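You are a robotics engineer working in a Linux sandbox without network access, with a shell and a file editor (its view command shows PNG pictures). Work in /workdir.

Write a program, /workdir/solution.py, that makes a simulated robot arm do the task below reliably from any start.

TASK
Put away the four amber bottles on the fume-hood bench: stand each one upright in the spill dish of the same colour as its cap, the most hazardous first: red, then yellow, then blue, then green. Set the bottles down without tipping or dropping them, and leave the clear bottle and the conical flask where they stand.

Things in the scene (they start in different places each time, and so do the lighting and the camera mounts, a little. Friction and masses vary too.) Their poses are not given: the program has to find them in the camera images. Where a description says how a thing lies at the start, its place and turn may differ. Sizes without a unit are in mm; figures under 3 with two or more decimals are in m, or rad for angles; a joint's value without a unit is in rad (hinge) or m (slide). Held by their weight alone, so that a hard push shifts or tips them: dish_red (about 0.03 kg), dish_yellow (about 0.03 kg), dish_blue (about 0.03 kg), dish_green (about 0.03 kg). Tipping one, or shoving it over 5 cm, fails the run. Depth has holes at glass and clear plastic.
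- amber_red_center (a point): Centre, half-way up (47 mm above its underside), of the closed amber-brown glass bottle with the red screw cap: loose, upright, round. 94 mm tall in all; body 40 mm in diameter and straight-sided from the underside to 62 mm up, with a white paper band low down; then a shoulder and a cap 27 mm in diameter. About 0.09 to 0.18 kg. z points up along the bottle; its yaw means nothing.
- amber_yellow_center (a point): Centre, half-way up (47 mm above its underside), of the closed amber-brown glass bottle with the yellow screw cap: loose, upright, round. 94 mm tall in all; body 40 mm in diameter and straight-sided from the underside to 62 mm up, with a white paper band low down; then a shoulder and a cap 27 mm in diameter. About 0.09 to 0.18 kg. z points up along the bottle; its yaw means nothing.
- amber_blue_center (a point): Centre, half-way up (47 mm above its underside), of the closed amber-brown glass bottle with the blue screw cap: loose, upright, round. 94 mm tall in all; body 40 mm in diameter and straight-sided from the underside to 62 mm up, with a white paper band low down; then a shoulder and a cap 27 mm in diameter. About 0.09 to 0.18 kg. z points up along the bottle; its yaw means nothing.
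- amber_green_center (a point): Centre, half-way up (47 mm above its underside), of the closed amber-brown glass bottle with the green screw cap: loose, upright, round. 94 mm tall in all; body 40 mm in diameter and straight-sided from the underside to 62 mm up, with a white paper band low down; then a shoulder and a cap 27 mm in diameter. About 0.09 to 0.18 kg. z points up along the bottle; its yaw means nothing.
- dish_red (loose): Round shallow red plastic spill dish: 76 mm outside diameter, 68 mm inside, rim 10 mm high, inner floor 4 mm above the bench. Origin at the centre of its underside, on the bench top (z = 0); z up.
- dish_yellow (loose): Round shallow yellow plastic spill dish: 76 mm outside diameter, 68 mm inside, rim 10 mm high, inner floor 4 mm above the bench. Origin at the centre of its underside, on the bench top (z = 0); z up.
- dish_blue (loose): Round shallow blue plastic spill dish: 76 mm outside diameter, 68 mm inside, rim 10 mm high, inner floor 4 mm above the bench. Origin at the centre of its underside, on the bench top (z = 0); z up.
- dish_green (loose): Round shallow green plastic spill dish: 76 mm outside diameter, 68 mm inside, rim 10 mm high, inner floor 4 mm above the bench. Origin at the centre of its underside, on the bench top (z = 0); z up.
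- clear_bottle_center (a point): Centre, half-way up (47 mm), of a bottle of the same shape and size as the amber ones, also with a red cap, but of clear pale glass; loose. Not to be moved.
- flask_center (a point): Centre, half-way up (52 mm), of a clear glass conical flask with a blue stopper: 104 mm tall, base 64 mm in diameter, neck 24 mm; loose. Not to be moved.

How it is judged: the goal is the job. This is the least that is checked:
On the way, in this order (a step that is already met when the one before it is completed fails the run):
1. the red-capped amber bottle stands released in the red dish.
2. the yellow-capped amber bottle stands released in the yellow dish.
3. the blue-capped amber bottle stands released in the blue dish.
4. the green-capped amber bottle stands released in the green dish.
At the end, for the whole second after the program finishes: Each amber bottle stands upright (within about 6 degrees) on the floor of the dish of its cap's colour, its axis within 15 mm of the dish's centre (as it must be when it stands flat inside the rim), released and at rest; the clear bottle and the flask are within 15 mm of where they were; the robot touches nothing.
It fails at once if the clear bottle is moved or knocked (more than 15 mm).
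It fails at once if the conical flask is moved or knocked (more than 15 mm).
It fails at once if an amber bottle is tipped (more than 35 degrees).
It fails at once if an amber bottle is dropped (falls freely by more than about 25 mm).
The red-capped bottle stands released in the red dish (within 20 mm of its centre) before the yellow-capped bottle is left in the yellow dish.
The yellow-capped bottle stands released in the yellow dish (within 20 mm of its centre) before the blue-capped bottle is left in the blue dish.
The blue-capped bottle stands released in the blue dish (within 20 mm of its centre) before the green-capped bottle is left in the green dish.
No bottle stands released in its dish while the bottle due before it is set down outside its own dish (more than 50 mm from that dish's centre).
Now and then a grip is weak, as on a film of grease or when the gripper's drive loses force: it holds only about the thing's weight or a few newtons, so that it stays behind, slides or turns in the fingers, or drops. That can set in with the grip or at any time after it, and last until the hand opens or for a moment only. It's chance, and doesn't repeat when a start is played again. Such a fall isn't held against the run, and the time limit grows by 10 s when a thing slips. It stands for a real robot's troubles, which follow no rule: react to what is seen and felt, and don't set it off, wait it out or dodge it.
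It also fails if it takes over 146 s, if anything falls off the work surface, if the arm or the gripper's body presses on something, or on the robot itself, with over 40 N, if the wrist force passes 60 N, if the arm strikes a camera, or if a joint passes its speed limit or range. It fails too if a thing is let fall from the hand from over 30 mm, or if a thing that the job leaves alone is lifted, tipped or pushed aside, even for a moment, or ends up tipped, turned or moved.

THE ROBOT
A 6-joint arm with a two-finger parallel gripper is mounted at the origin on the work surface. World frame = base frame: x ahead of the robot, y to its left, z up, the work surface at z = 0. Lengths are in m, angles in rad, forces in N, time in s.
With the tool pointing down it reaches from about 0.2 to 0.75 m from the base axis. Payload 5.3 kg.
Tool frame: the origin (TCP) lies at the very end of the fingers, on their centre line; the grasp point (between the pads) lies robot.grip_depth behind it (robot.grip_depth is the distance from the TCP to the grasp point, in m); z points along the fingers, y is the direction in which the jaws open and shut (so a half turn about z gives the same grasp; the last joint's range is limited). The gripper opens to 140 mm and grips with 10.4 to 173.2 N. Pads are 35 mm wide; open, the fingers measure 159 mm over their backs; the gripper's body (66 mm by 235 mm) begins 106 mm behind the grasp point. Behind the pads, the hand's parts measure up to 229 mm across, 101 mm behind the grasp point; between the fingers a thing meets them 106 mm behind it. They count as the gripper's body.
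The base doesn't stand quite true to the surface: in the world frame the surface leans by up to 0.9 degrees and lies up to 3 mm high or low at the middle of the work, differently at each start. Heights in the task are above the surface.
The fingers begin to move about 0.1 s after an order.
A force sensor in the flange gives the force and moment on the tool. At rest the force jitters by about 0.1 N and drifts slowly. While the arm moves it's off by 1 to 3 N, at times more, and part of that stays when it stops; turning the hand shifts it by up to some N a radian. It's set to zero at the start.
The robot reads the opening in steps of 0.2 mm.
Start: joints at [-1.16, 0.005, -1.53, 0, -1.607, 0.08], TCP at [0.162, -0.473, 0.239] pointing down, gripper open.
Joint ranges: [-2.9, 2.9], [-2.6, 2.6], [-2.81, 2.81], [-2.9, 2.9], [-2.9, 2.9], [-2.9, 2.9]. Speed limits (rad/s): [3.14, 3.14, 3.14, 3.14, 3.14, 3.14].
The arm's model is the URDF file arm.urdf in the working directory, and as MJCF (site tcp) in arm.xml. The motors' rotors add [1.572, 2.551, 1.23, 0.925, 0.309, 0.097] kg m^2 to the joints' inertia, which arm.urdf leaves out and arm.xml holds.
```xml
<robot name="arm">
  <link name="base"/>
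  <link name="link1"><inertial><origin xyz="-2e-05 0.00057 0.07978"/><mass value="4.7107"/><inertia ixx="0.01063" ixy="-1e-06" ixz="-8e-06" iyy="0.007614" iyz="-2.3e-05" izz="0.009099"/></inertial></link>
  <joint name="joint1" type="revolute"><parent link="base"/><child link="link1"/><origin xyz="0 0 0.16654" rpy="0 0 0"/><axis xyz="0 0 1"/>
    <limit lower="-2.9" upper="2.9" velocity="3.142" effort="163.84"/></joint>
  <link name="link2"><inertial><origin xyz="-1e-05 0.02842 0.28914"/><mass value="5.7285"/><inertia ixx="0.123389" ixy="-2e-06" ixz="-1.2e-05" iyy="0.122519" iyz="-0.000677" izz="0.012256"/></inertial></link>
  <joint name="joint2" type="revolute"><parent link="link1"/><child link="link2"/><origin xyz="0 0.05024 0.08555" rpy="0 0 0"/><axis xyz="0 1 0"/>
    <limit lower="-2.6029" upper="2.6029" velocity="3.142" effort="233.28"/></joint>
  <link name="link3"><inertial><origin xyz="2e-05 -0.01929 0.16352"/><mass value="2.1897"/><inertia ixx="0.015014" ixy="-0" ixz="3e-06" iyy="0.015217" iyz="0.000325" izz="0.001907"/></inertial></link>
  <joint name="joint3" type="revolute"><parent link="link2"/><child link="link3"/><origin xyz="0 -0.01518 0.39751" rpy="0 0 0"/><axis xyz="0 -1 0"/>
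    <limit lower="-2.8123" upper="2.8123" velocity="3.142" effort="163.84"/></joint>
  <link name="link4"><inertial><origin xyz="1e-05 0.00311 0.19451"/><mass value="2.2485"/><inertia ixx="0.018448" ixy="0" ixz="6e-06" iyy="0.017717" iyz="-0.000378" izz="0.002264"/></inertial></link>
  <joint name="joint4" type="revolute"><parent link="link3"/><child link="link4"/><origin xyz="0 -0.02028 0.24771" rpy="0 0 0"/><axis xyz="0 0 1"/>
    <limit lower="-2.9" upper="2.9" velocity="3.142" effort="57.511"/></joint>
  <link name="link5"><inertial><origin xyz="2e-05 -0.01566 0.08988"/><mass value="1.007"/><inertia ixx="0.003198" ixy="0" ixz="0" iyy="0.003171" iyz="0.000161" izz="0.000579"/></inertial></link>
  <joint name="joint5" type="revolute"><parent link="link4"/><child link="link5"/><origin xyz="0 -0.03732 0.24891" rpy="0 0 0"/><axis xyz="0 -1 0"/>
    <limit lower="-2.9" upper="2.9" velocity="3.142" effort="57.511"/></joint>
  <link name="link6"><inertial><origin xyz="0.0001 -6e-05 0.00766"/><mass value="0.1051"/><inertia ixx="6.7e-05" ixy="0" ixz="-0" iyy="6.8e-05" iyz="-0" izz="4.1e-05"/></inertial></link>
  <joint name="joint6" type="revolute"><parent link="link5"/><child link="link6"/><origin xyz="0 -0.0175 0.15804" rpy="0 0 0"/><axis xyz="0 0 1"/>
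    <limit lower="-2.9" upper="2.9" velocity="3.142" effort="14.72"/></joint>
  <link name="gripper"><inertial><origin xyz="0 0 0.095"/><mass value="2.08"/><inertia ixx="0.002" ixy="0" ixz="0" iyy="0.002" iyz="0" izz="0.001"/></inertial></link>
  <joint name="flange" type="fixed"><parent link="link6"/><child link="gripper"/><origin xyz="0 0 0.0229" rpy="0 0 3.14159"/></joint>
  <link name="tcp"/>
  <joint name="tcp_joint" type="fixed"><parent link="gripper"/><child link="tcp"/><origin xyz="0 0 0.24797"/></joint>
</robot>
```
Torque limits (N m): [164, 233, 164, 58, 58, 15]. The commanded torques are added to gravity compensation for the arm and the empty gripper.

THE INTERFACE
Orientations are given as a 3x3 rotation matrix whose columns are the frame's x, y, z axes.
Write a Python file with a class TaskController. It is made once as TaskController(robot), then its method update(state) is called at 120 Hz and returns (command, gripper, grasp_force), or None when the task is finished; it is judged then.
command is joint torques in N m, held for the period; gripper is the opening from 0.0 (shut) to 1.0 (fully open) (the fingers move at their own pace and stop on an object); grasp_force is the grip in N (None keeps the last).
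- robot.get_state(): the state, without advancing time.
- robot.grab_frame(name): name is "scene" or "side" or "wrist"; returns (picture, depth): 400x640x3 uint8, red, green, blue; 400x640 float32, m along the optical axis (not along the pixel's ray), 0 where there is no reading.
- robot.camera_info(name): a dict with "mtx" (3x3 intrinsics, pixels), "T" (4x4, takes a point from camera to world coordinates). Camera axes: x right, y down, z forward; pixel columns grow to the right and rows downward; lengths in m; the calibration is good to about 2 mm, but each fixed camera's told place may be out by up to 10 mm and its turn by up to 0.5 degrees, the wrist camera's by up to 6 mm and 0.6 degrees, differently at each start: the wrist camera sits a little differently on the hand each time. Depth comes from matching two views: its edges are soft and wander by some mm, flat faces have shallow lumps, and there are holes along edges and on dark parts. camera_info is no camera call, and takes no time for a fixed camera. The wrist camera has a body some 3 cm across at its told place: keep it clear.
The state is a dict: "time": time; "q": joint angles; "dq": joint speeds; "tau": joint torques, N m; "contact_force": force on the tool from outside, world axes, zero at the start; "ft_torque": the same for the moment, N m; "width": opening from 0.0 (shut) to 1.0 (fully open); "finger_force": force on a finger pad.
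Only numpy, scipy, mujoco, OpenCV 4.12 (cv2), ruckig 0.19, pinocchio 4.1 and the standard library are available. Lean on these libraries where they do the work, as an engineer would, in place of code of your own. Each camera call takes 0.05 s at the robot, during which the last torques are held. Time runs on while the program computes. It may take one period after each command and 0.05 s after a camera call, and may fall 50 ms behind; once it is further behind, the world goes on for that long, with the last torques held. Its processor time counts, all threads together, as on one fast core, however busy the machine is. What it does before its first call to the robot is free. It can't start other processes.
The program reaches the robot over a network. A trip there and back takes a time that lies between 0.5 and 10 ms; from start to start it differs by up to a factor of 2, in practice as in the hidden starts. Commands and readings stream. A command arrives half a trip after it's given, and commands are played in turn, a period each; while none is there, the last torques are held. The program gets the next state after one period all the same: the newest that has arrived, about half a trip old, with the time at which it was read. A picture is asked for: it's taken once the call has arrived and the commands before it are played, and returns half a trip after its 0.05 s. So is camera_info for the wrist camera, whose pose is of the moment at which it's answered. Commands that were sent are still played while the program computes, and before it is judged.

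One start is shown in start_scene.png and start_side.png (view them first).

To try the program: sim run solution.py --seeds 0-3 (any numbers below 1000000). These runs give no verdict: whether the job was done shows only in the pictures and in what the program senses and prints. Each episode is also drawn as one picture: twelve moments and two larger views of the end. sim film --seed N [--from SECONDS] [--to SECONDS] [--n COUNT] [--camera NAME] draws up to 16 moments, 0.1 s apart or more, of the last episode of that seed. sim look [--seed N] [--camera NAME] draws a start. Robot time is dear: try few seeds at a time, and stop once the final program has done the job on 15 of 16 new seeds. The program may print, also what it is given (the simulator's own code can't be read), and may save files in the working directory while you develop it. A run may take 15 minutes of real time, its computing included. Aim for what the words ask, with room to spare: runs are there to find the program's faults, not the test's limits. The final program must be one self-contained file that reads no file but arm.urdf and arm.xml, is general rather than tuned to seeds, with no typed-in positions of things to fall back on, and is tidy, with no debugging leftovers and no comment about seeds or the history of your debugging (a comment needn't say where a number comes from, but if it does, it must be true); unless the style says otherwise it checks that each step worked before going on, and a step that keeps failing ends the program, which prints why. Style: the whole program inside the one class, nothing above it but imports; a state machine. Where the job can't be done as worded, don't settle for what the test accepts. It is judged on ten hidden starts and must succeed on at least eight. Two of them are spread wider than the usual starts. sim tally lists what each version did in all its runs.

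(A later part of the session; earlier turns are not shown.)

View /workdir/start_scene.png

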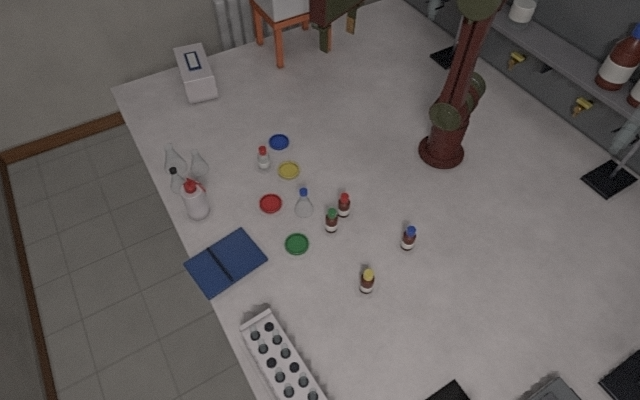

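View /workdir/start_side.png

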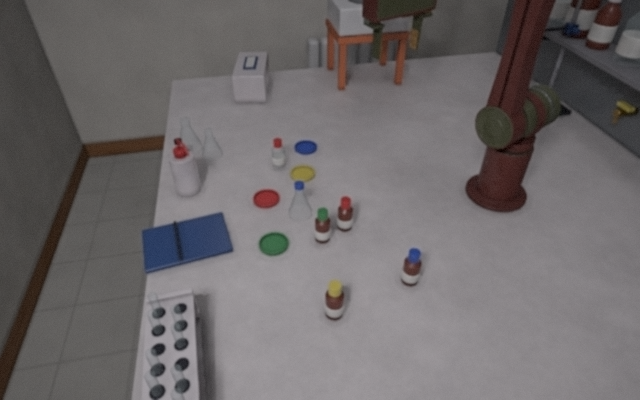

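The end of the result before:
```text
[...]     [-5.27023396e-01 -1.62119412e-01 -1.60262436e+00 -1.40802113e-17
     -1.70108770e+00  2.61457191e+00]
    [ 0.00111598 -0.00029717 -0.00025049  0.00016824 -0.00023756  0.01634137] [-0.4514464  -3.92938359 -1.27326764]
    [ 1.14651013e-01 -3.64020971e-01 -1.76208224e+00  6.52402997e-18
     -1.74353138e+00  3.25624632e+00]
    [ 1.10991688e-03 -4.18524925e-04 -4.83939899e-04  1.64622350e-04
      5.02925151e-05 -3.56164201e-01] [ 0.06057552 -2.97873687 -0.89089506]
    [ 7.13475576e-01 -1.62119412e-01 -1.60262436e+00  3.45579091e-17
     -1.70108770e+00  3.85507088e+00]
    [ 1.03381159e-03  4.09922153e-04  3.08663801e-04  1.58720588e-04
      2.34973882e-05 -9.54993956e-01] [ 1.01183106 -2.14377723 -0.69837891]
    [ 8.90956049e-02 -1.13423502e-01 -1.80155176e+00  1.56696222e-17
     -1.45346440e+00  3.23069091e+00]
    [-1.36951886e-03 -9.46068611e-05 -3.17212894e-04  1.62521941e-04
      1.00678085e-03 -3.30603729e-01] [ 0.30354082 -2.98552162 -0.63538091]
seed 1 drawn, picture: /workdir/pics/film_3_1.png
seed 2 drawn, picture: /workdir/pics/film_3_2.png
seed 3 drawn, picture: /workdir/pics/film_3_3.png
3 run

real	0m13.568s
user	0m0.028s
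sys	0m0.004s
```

```bash
cd /workdir; cat > v.py <<'E'
import pickle,cv2,numpy as np,sys
fr,log=pickle.load(open(sys.argv[1],'rb'))
rows=[]
for i in map(int,sys.argv[2:]):
    f=fr[i]; d=f['de']; v,u=np.mgrid[:400,:640]; K=f['K'];T=f['T']
    P=np.stack([(u-K[0,2])/K[0,0]*d,(v-K[1,2])/K[1,1]*d,d],-1)@T[:3,:3].T+T[:3,3]
    c=cv2.applyColorMap(np.clip((P[...,2]+.02)/.14*255,0,255).astype(np.uint8),cv2.COLORMAP_TURBO); c[d==0]=0
    rows.append(np.hstack([f['im'][...,::-1],c]))
cv2.imwrite('m.png',np.vstack(rows))
E
python v.py data/p2.pkl 0 1 4 ; cp m.png m2.png; python v.py data/p2.pkl 5 6 8
python -c "
import pickle,numpy as np
np.set_printoptions(precision=4,suppress=True,linewidth=200)
fr,log=pickle.load(open('data/p2.pkl','rb'));L=np.array(log)
for r in L[30:260:8]: print(r[0].round(2),(r[1:7]-r[7:13])*1000,r[-6:])
for r in L[-300::8]: print(r[0].round(2),r[34:37])
"
```

View /workdir/m2.png

View /workdir/m.png

```text
0.41 [ 0.0108 -0.0181  0.0069 -0.0111  0.0107  0.0016] [ 0.0069 -0.0325  0.0232 -0.0028  0.003   0.    ]
0.48 [ 0.5184 -0.1466 -0.0344 -0.0006 -0.07    2.0828] [ 0.0588 -0.0658  0.03    0.0023  0.0022  0.0065]
0.54 [ 3.3331 -1.0338 -0.4327  0.0384 -0.5575 11.3144] [ 0.6462 -0.3689  0.0408  0.0677 -0.0163  0.0761]
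0.61 [ 5.2088 -3.2531 -1.3832  0.0733 -1.7977 17.7026] [ 2.0276 -1.491   0.0576  0.2187 -0.0993  0.2261]
0.68 [ 5.3613 -6.1094 -3.0195  0.0425 -3.9868 20.492 ] [ 3.68   -3.9933  0.042   0.3833 -0.3173  0.4173]
0.74 [ 4.7512 -7.1462 -5.4894  0.0265 -7.2144 21.536 ] [ 5.2294 -7.2635 -0.3561  0.5353 -0.7243  0.6247]
0.81 [  3.8694  -6.9896  -8.7857   0.0214 -10.8051  21.574 ] [  6.5107 -10.3377  -1.5803   0.6795  -1.363    0.8369]
0.88 [  3.1452  -6.0484  -9.9641   0.007  -10.4979  21.315 ] [  7.5054 -12.7922  -3.5695   0.8151  -2.109    1.0479]
0.94 [ 2.5302 -4.6933 -8.8059 -0.0176 -8.5492 20.6343] [  8.2534 -14.5917  -5.612    0.9278  -2.7678   1.2533]
1.01 [ 2.0103 -3.3985 -6.8675 -0.0462 -6.3486 19.1908] [  8.8058 -15.8537  -7.335    1.0126  -3.2799   1.4485]
1.08 [ 1.6795 -2.3516 -4.9477 -0.0641 -4.4647 17.4364] [  9.2244 -16.7249  -8.6316   1.0734  -3.6479   1.6284]
1.14 [ 1.4759 -1.4912 -3.3752 -0.0982 -3.0264 15.1054] [  9.5467 -17.2716  -9.5566   1.1148  -3.8972   1.7867]
1.21 [ 1.2698 -0.8363 -2.1354 -0.1118 -2.014  11.8456] [  9.8096 -17.581  -10.1788   1.1415  -4.0588   1.9175]
1.27 [ 1.104  -0.4024 -1.2555 -0.1342 -1.314   8.4274] [ 10.0225 -17.7334 -10.5718   1.1565  -4.1588   2.0159]
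1.34 [ 0.963  -0.1253 -0.6988 -0.1683 -0.8537  4.6152] [ 10.1876 -17.774  -10.8093   1.1602  -4.2174   2.0772]
1.41 [ 0.651   0.0759 -0.2973 -0.1889 -0.508   0.3481] [ 10.3026 -17.74   -10.9448   1.1548  -4.2482   2.0989]
1.48 [ 0.3259  0.1963 -0.0443 -0.1848 -0.2921 -3.6265] [ 10.3419 -17.6584 -11.0073   1.1383  -4.2612   2.0806]
1.54 [ 0.0249  0.3169  0.115  -0.2114 -0.1196 -7.4204] [ 10.3052 -17.5315 -11.0279   1.1115  -4.2623   2.0234]
1.61 [ -0.3256   0.3683   0.2233  -0.2115  -0.0058 -11.0529] [ 10.1998 -17.3698 -11.0241   1.0771  -4.2557   1.9299]
1.68 [ -0.6084   0.4053   0.2766  -0.2037   0.0705 -13.8782] [ 10.0279 -17.1921 -10.9986   1.0349  -4.2446   1.8053]
1.74 [ -0.8275   0.4108   0.2817  -0.2028   0.174  -15.8694] [  9.8023 -17.0008 -10.9682   0.9872  -4.2299   1.6571]
1.81 [ -0.9898   0.3562   0.2948  -0.1961   0.2437 -16.883 ] [  9.5453 -16.8193 -10.9334   0.9375  -4.2128   1.4945]
1.88 [ -1.0825   0.3263   0.2755  -0.1756   0.2497 -16.5811] [  9.2607 -16.6583 -10.8941   0.8865  -4.1953   1.3291]
1.94 [ -1.1011   0.2934   0.2471  -0.1749   0.2525 -16.3405] [  8.9668 -16.5152 -10.8564   0.8353  -4.1788   1.1684]
2.01 [ -1.0986   0.3009   0.2688  -0.1678   0.2543 -16.3505] [  8.673  -16.3736 -10.8191   0.7845  -4.1626   1.0078]
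2.08 [ -1.1101   0.3102   0.2445  -0.1663   0.2532 -16.3528] [  8.3788 -16.2295 -10.782    0.7339  -4.1462   0.8472]
2.14 [ -1.1102   0.301    0.2596  -0.1721   0.2538 -16.3485] [  8.0849 -16.0868 -10.7446   0.6832  -4.1297   0.6866]
2.21 [ -1.1087   0.2963   0.2524  -0.17     0.2437 -16.3445] [  7.7909 -15.9442 -10.7078   0.6328  -4.1133   0.526 ]
2.28 [ -1.1009   0.2988   0.2495  -0.1645   0.2379 -16.3388] [  7.4963 -15.7998 -10.6712   0.5822  -4.0971   0.3654]
8.11 [1.0004 0.5    0.    ]
8.23 [1.0004 0.5    0.    ]
8.3 [0.9756 0.5    0.    ]
8.37 [0.8681 0.5    0.    ]
8.43 [0.7342 0.5    0.    ]
8.5 [0.5936 0.5    0.    ]
8.57 [0.5225 0.5    0.    ]
8.63 [0.506 0.5   0.   ]
8.7 [0.501 0.5   0.   ]
8.77 [0.501 0.5   0.   ]
8.83 [0.4994 0.5    0.    ]
8.9 [0.4994 0.5    0.    ]
8.97 [0.4994 0.5    0.    ]
9.03 [0.4994 0.5    0.    ]
9.1 [0.4994 0.5    0.    ]
9.17 [0.4994 0.5    0.    ]
9.23 [0.4994 0.5    0.    ]
9.3 [0.4994 0.5    0.    ]
9.37 [0.4994 0.5    0.    ]
9.48 [0.4994 0.     0.    ]
9.55 [0.4994 0.     0.    ]
9.62 [0.4531 0.     0.    ]
9.68 [0.3357 0.     0.    ]
9.75 [0.1984 0.     0.    ]
9.82 [0.0661 0.     0.    ]
9.88 [0.0165 0.     0.    ]
9.95 [0.0033 0.     0.    ]
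10.02 [0.0033 0.     0.    ]
10.08 [0.0033 0.     0.    ]
10.15 [0.0033 0.     0.    ]
10.22 [0.0033 0.     0.    ]
10.28 [0.0033 0.     0.    ]
10.35 [0.0033 0.     0.    ]
10.42 [0.0033 0.     0.    ]
10.48 [0.0033 0.     0.    ]
10.55 [0.0033 0.     0.    ]
10.62 [0.0033 0.     0.    ]
10.68 [0.0033 0.     0.    ]
```

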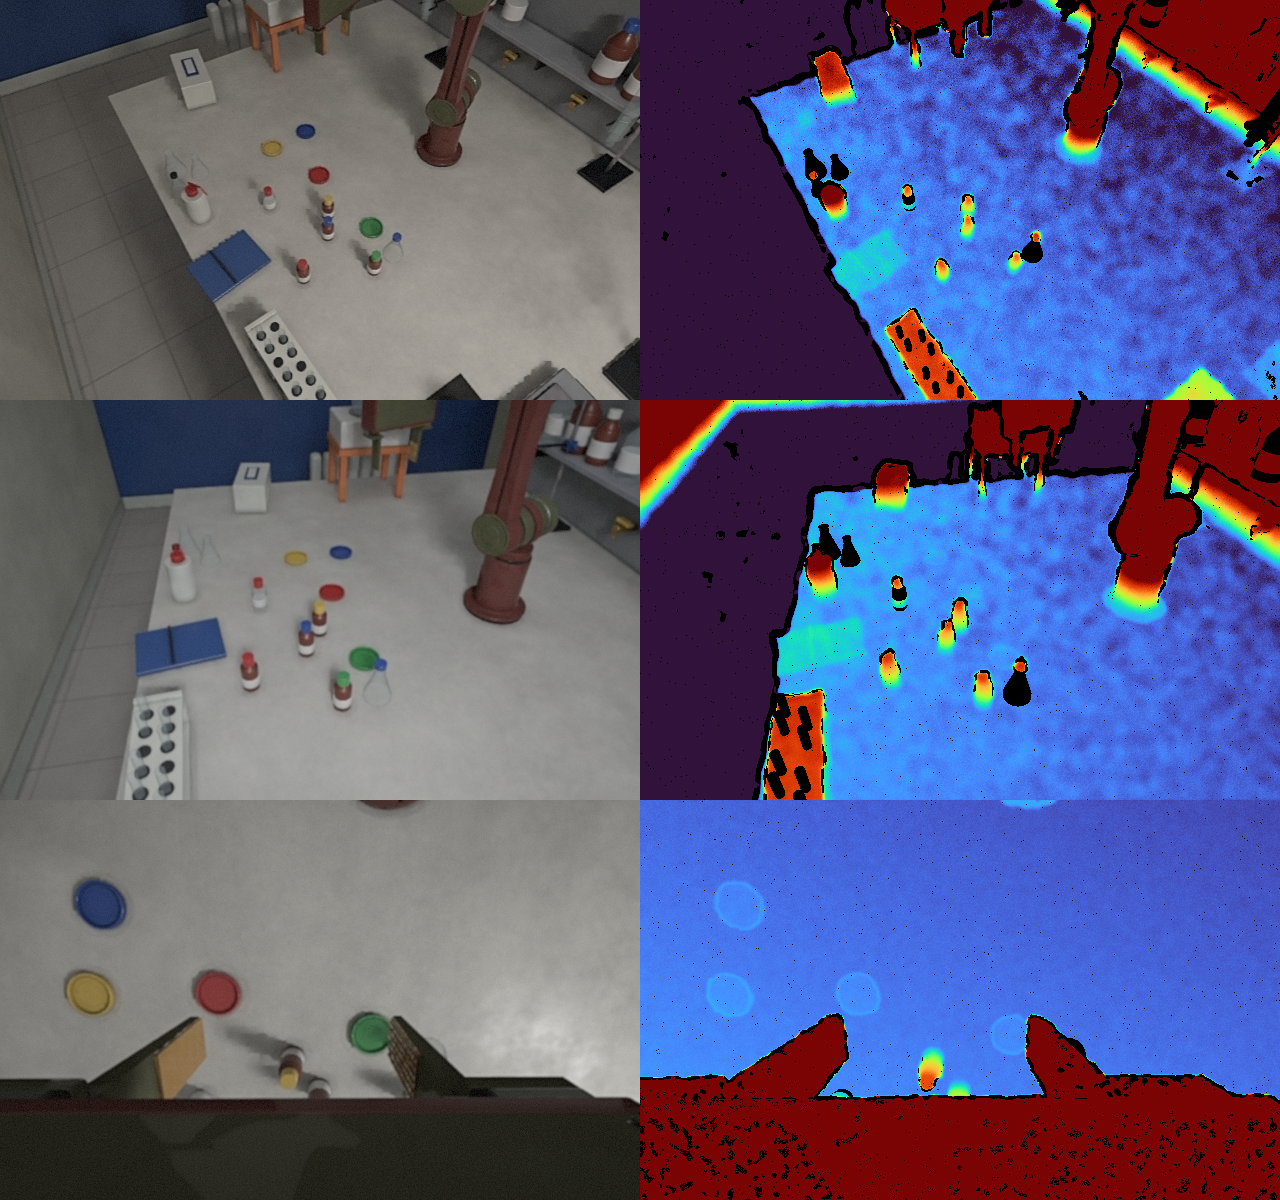

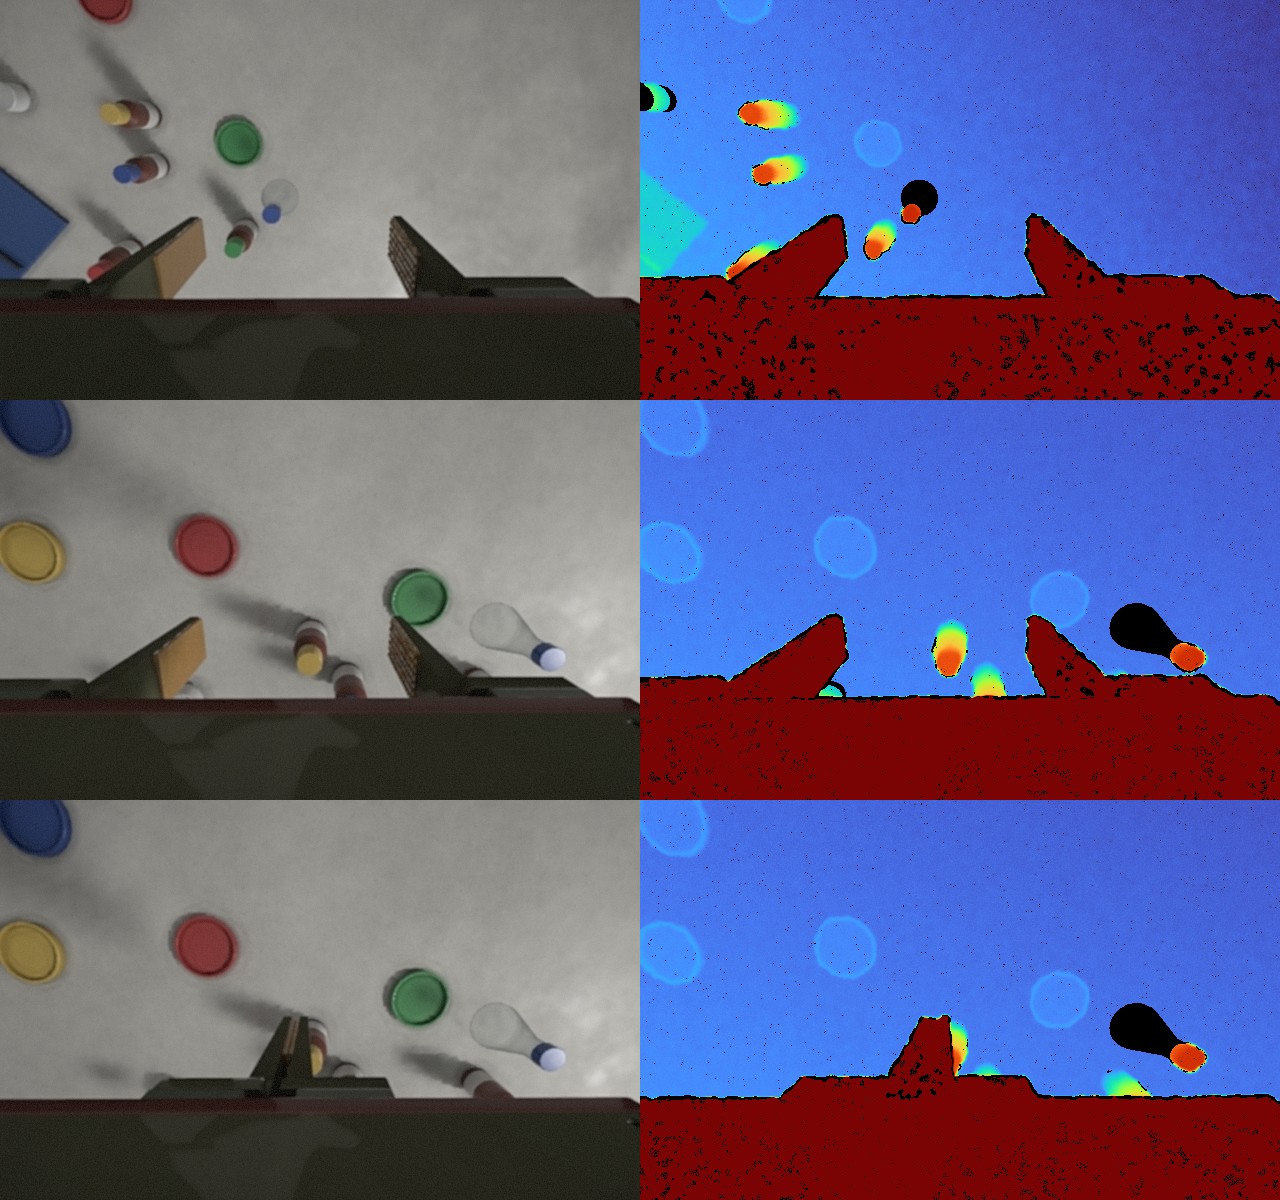

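```bash
cd /workdir; cat > fit.py <<'E'
import pickle,numpy as np,mujoco
from scipy.signal import savgol_filter as sg
np.set_printoptions(precision=3,suppress=True,linewidth=200)
m=mujoco.MjModel.from_xml_path('arm.xml');d=mujoco.MjData(m);m.opt.gravity[:]=0;m.opt.disableflags|=mujoco.mjtDisableBit.mjDSBL_CONSTRAINT
for k in range(3):
    fr,log=pickle.load(open(f'data/p{k}.pkl','rb'));L=np.array(log)
    q=L[:,7:13];dq=L[:,19:25];tau=L[:,25:31];a=sg(dq,9,2,deriv=1,delta=1/120,axis=0)
    r=[]
    for i in range(len(L)):
        d.qpos[:]=q[i];d.qvel[:]=dq[i];d.qacc[:]=a[i];mujoco.mj_inverse(m,d);r.append(tau[max(i-1,0)]-d.qfrc_inverse)
    r=np.array(r)
    for j in range(6):
        s=(abs(dq[:,j])>.03)&(abs(q[:,j])<2.7)
        if s.sum()<20: continue
        A=np.c_[np.sign(dq[s,j]),dq[s,j],np.ones(s.sum())];x=np.linalg.lstsq(A,r[s,j],rcond=None)[0];print(k,j,x,(A@x-r[s,j]).std(),(dq[s,j]>0).sum(),(dq[s,j]<0).sum())
print(L[230:480:10,31:34])
for i in (6,7,8):
    f=fr[i];D=f['de'];v,u=np.mgrid[:400,:640];K=f['K'];T=np.linalg.inv(f['H'])@f['T']
    P=(np.stack([(u-K[0,2])/K[0,0]*D,(v-K[1,2])/K[1,1]*D,D],-1)@T[:3,:3].T+T[:3,3])[D>0]*1000
    for z in range(0,-140,-10):
        s=(abs(P[:,2]-z)<3)
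        for sd in(s&(P[:,1]>0),):
            if sd.sum()>5: print(i,z,np.percentile(P[sd,1],[1,99]),np.percentile(P[sd,0],[1,99]))
E
python fit.py
```

View /workdir/pics/film_3_3.png

```text
0 0 [ 8.057  4.194 -0.013] 0.13159522020488576 474 151
0 1 [16.321  4.181 -0.092] 0.6305504670272193 241 275
0 2 [10.806  3.235  0.004] 0.15268803056203126 116 363
0 4 [4.144 1.496 0.003] 0.03497699235971462 204 202
0 5 [0.375 0.49  0.375] 0.012454470953154089 187 0
1 0 [ 8.077  4.169 -0.017] 0.1391517902765831 472 152
1 1 [16.221  4.349 -0.115] 0.6440510550525674 242 276
1 2 [10.82   3.188  0.004] 0.1489779795134274 117 365
1 4 [4.144 1.481 0.002] 0.037155646770464845 204 201
1 5 [0.375 0.49  0.375] 0.012316468459315538 187 0
2 0 [ 8.05   4.201 -0.016] 0.13217741620653117 474 152
2 1 [16.359  4.275 -0.106] 0.6250714609212593 242 275
2 2 [10.808  3.204  0.005] 0.14956847110211768 117 365
2 4 [4.146 1.508 0.002] 0.03413254869348657 206 201
2 5 [0.375 0.49  0.375] 0.012357774554921782 187 0
[[-0.583 -3.772 -1.191]
 [-0.688 -3.865 -1.195]
 [-0.548 -3.852 -1.412]
 [-0.642 -3.917 -1.178]
 [-1.002 -5.037 -0.556]
 [-1.602 -5.575 -0.567]
 [-0.158 -5.216 -2.094]
 [-0.447 -5.35  -1.76 ]
 [-0.346 -6.169 -0.867]
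 [-0.255 -5.82  -1.647]
 [ 0.536 -4.786 -1.413]
 [-0.734 -5.066 -0.972]
 [-1.978 -2.379 -1.824]
 [-0.444 -3.9   -0.901]
 [-0.107 -3.005 -1.589]
 [-0.446 -2.601 -0.84 ]
 [-0.81  -1.847 -1.208]
 [-1.04  -1.073 -0.909]
 [-0.307 -2.633 -1.359]
 [-0.285 -2.232 -1.069]
 [ 0.265 -2.799 -0.887]
 [ 0.091 -3.279 -0.9  ]
 [ 0.221 -3.107 -0.882]
 [ 0.179 -3.232 -0.687]
 [-0.121 -3.059 -0.725]]
6 0 [ 53.324 192.895] [-47.263  16.303]
6 -10 [ 41.097 111.862] [-46.673  17.856]
6 -20 [66.64  82.564] [-36.478  18.396]
6 -30 [ 31.309 116.46 ] [-33.154  18.932]
6 -40 [ 56.003 106.889] [-23.406  19.275]
6 -50 [ 69.603 129.155] [-16.807  19.178]
6 -60 [ 69.958 107.263] [-9.934 19.41 ]
6 -70 [ 70.972 182.3  ] [-6.138 19.693]
6 -80 [ 63.498 135.849] [ 1.308 19.202]
6 -90 [ 28.975 123.499] [ 7.443 19.759]
6 -100 [ 38.885 147.288] [13.461 26.055]
6 -110 [  3.341 126.256] [20.2   29.977]
6 -120 [ 24.772 123.585] [26.531 30.955]
6 -130 [  1.345 114.597] [32.683 35.27 ]
7 0 [36.165 52.767] [-38.123  16.596]
7 -10 [ 35.346 109.103] [-25.231  19.111]
7 -20 [35.177 77.896] [-35.675  18.957]
7 -30 [35.026 52.995] [-26.807  18.762]
7 -40 [33.879 56.418] [-20.137  19.065]
7 -50 [34.345 56.449] [-16.695  19.588]
7 -60 [34.427 54.734] [-12.276  19.2  ]
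7 -70 [36.402 95.628] [-5.275 19.897]
7 -80 [35.467 94.708] [ 0.771 19.329]
7 -90 [ 13.872 137.946] [ 6.787 20.146]
7 -100 [ 17.005 108.74 ] [13.315 26.263]
7 -110 [ 29.059 130.611] [20.107 29.788]
7 -120 [  5.507 120.999] [26.587 30.636]
7 -130 [  1.296 113.897] [32.841 35.283]
8 0 [  1.045 228.687] [-54.045  15.699]
8 -10 [ 0.255 28.327] [-20.146  18.206]
8 -20 [ 0.175 10.113] [14.016 19.188]
8 -30 [ 0.308 11.156] [14.547 19.801]
8 -40 [ 0.107 12.194] [ 8.289 19.55 ]
8 -50 [ 0.046 25.497] [-6.674 19.157]
8 -60 [ 0.199 13.769] [ 4.738 19.085]
8 -70 [ 1.066 58.646] [-2.104 19.407]
8 -80 [  3.43  134.093] [ 0.949 19.569]
8 -90 [  0.383 132.648] [ 8.699 20.707]
8 -100 [  1.768 156.374] [11.716 26.091]
8 -110 [  4.322 122.411] [19.53  29.819]
8 -120 [  5.401 123.312] [26.44  30.659]
8 -130 [  1.211 114.531] [32.83  35.208]
```

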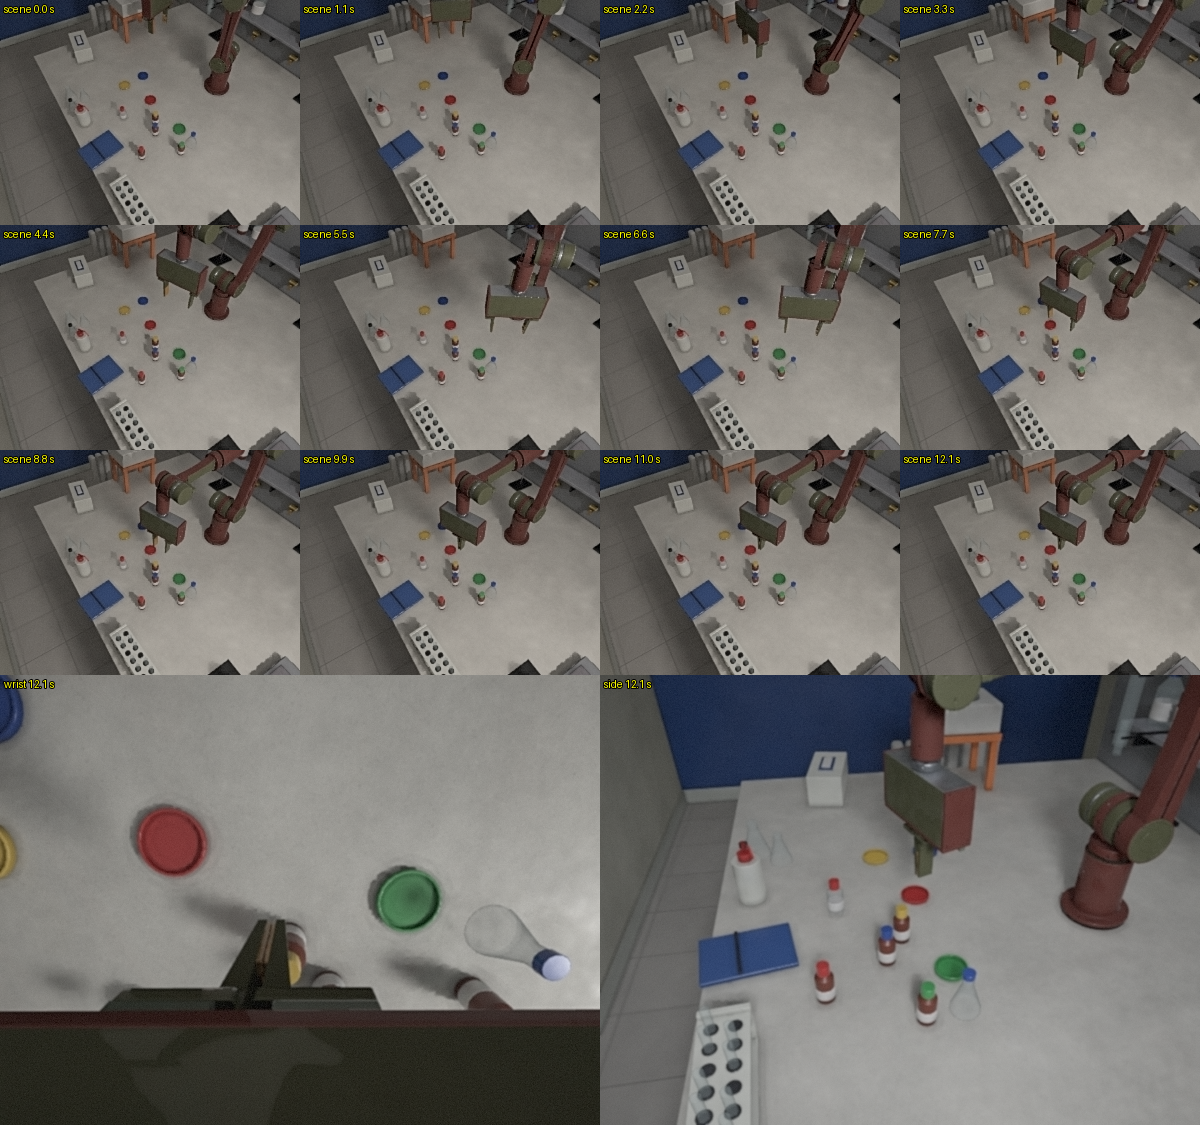

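```bash
cd /workdir; cat > prof.py <<'E'
import pickle,numpy as np,cv2
np.set_printoptions(precision=3,suppress=True,linewidth=200)
out=np.full((660,1200,3),255,np.uint8);n=0
for k in range(3):
  fr,log=pickle.load(open(f'data/p{k}.pkl','rb'))
  for i in (5,6):
    f=fr[i];D=f['de'];v,u=np.mgrid[:400,:640];K=f['K'];T=f['T']
    P=np.stack([(u-K[0,2])/K[0,0]*D,(v-K[1,2])/K[1,1]*D,D],-1)@T[:3,:3].T+T[:3,3]
    s=(D>0)&(abs(P[...,2])<.02)
    for it in range(4):
        c=np.linalg.lstsq(np.c_[P[s][:,:2],np.ones(s.sum())],P[s][:,2],rcond=None)[0];h=P[...,2]-P[...,:2]@c[:2]-c[2];s=(D>0)&(abs(h)<.003)
    print(k,i,c,h[s].std(),np.median(f['im'][s],0))
    m=cv2.morphologyEx(((h>.088)&(h<.115)&(D>0)).astype(np.uint8),cv2.MORPH_OPEN,np.ones((5,5)))
    N,l=cv2.connectedComponents(m)
    for j in range(1,N):
        a=l==j;top=np.percentile(h[a],70);a&=h>top-.003;c=P[a].mean(0)
        print('  ',a.sum(),c,top.round(4),np.median(f['im'][a],0))
        r=np.linalg.norm(P[...,:2]-c[:2],axis=-1);b=(r<.035)&(D>0)&(h<.11)
        if n<6 and a.sum()>150:
            for rr,hh,cc in zip(r[b],h[b],f['im'][b]): cv2.circle(out,(int(n*200+rr*6000),int(650-hh*6000)),1,[int(x) for x in cc[::-1]],-1)
            n+=1
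for z in range(0,110,10): cv2.line(out,(0,650-z*6),(1200,650-z*6),(200,200,0))
for n in range(6):
    for r in(13.5,20): cv2.line(out,(int(n*200+r*6),0),(int(n*200+r*6),660),(200,200,0))
cv2.imwrite('m.png',out)
E
python prof.py
```

View /workdir/m.png

```text
0 5 [-0.001  0.012 -0.   ] 0.0009798233102119211 [135. 133. 131.]
   262 [ 0.527 -0.012  0.092] 0.0938 [102.  48.  47.]
   227 [0.488 0.119 0.094] 0.094 [104.  45.  45.]
   151 [0.422 0.285 0.096] 0.0937 [ 56.  67. 109.]
0 6 [ 0.001  0.014 -0.001] 0.000842901173575167 [144. 142. 139.]
   342 [ 0.53  -0.014  0.093] 0.0938 [110.  49.  48.]
   354 [0.427 0.282 0.097] 0.0938 [147. 150. 172.]
   174 [0.494 0.111 0.095] 0.0942 [109.5  51.   50. ]
1 5 [-0.009 -0.001  0.005] 0.0009847479234705197 [140. 140. 139.]
   188 [0.389 0.26  0.095] 0.0943 [ 67.  79. 120.]
   211 [0.487 0.23  0.094] 0.0946 [156. 151.  95.]
   136 [0.615 0.175 0.103] 0.104 [ 91. 103. 145.]
   140 [0.483 0.324 0.094] 0.0945 [131.  66.  66.]
1 6 [-0.009 -0.003  0.005] 0.0008491777254311741 [145. 145. 144.]
   616 [ 0.417 -0.16   0.096] 0.0944 [125.  55.  54.]
   412 [0.386 0.255 0.094] 0.0942 [ 66.  80. 124.]
2 5 [ 0.021  0.003 -0.008] 0.0009850543770339225 [140. 139. 134.]
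   273 [0.504 0.026 0.096] 0.0944 [146. 127.  75.]
   234 [0.548 0.092 0.097] 0.0939 [ 52.  67. 111.]
   183 [0.414 0.253 0.105] 0.104 [ 60.  76. 121.]
   188 [0.497 0.266 0.096] 0.094 [ 67. 115.  75.]
   60 [0.683 0.174 0.101] 0.0942 [126.5  54.   54. ]
2 6 [ 0.019 -0.    -0.009] 0.0008513048491762369 [147. 145. 140.]
   424 [0.414 0.251 0.103] 0.1038 [158. 163. 189.]
   374 [0.502 0.023 0.095] 0.0941 [151. 130.  74.]
```

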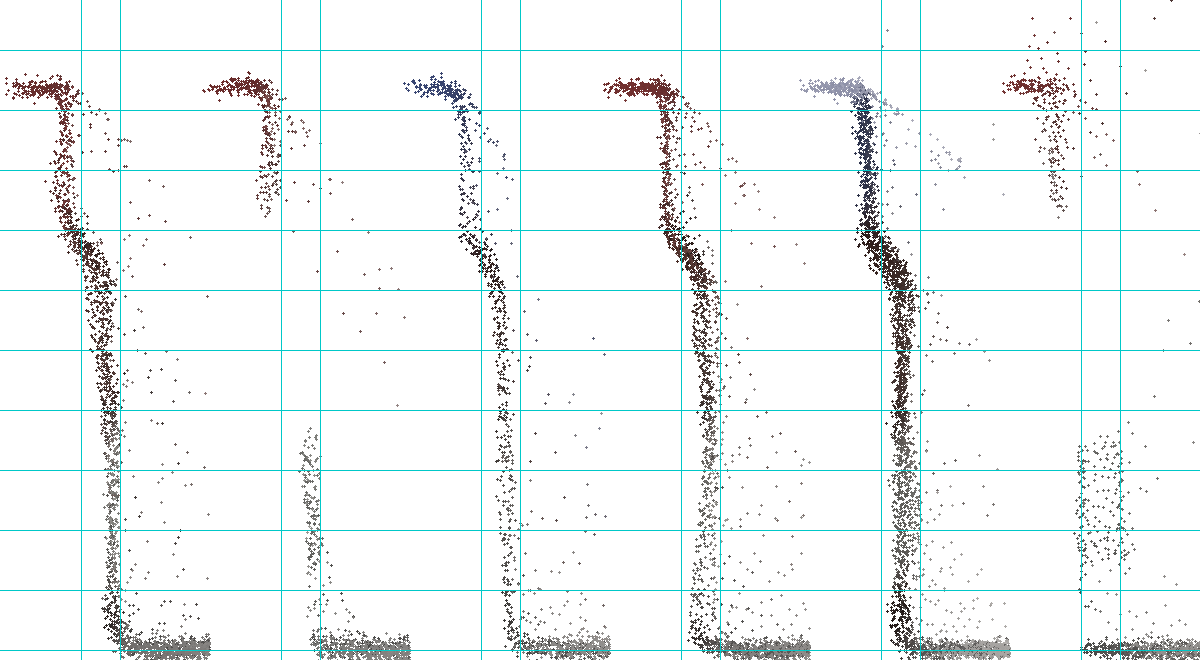

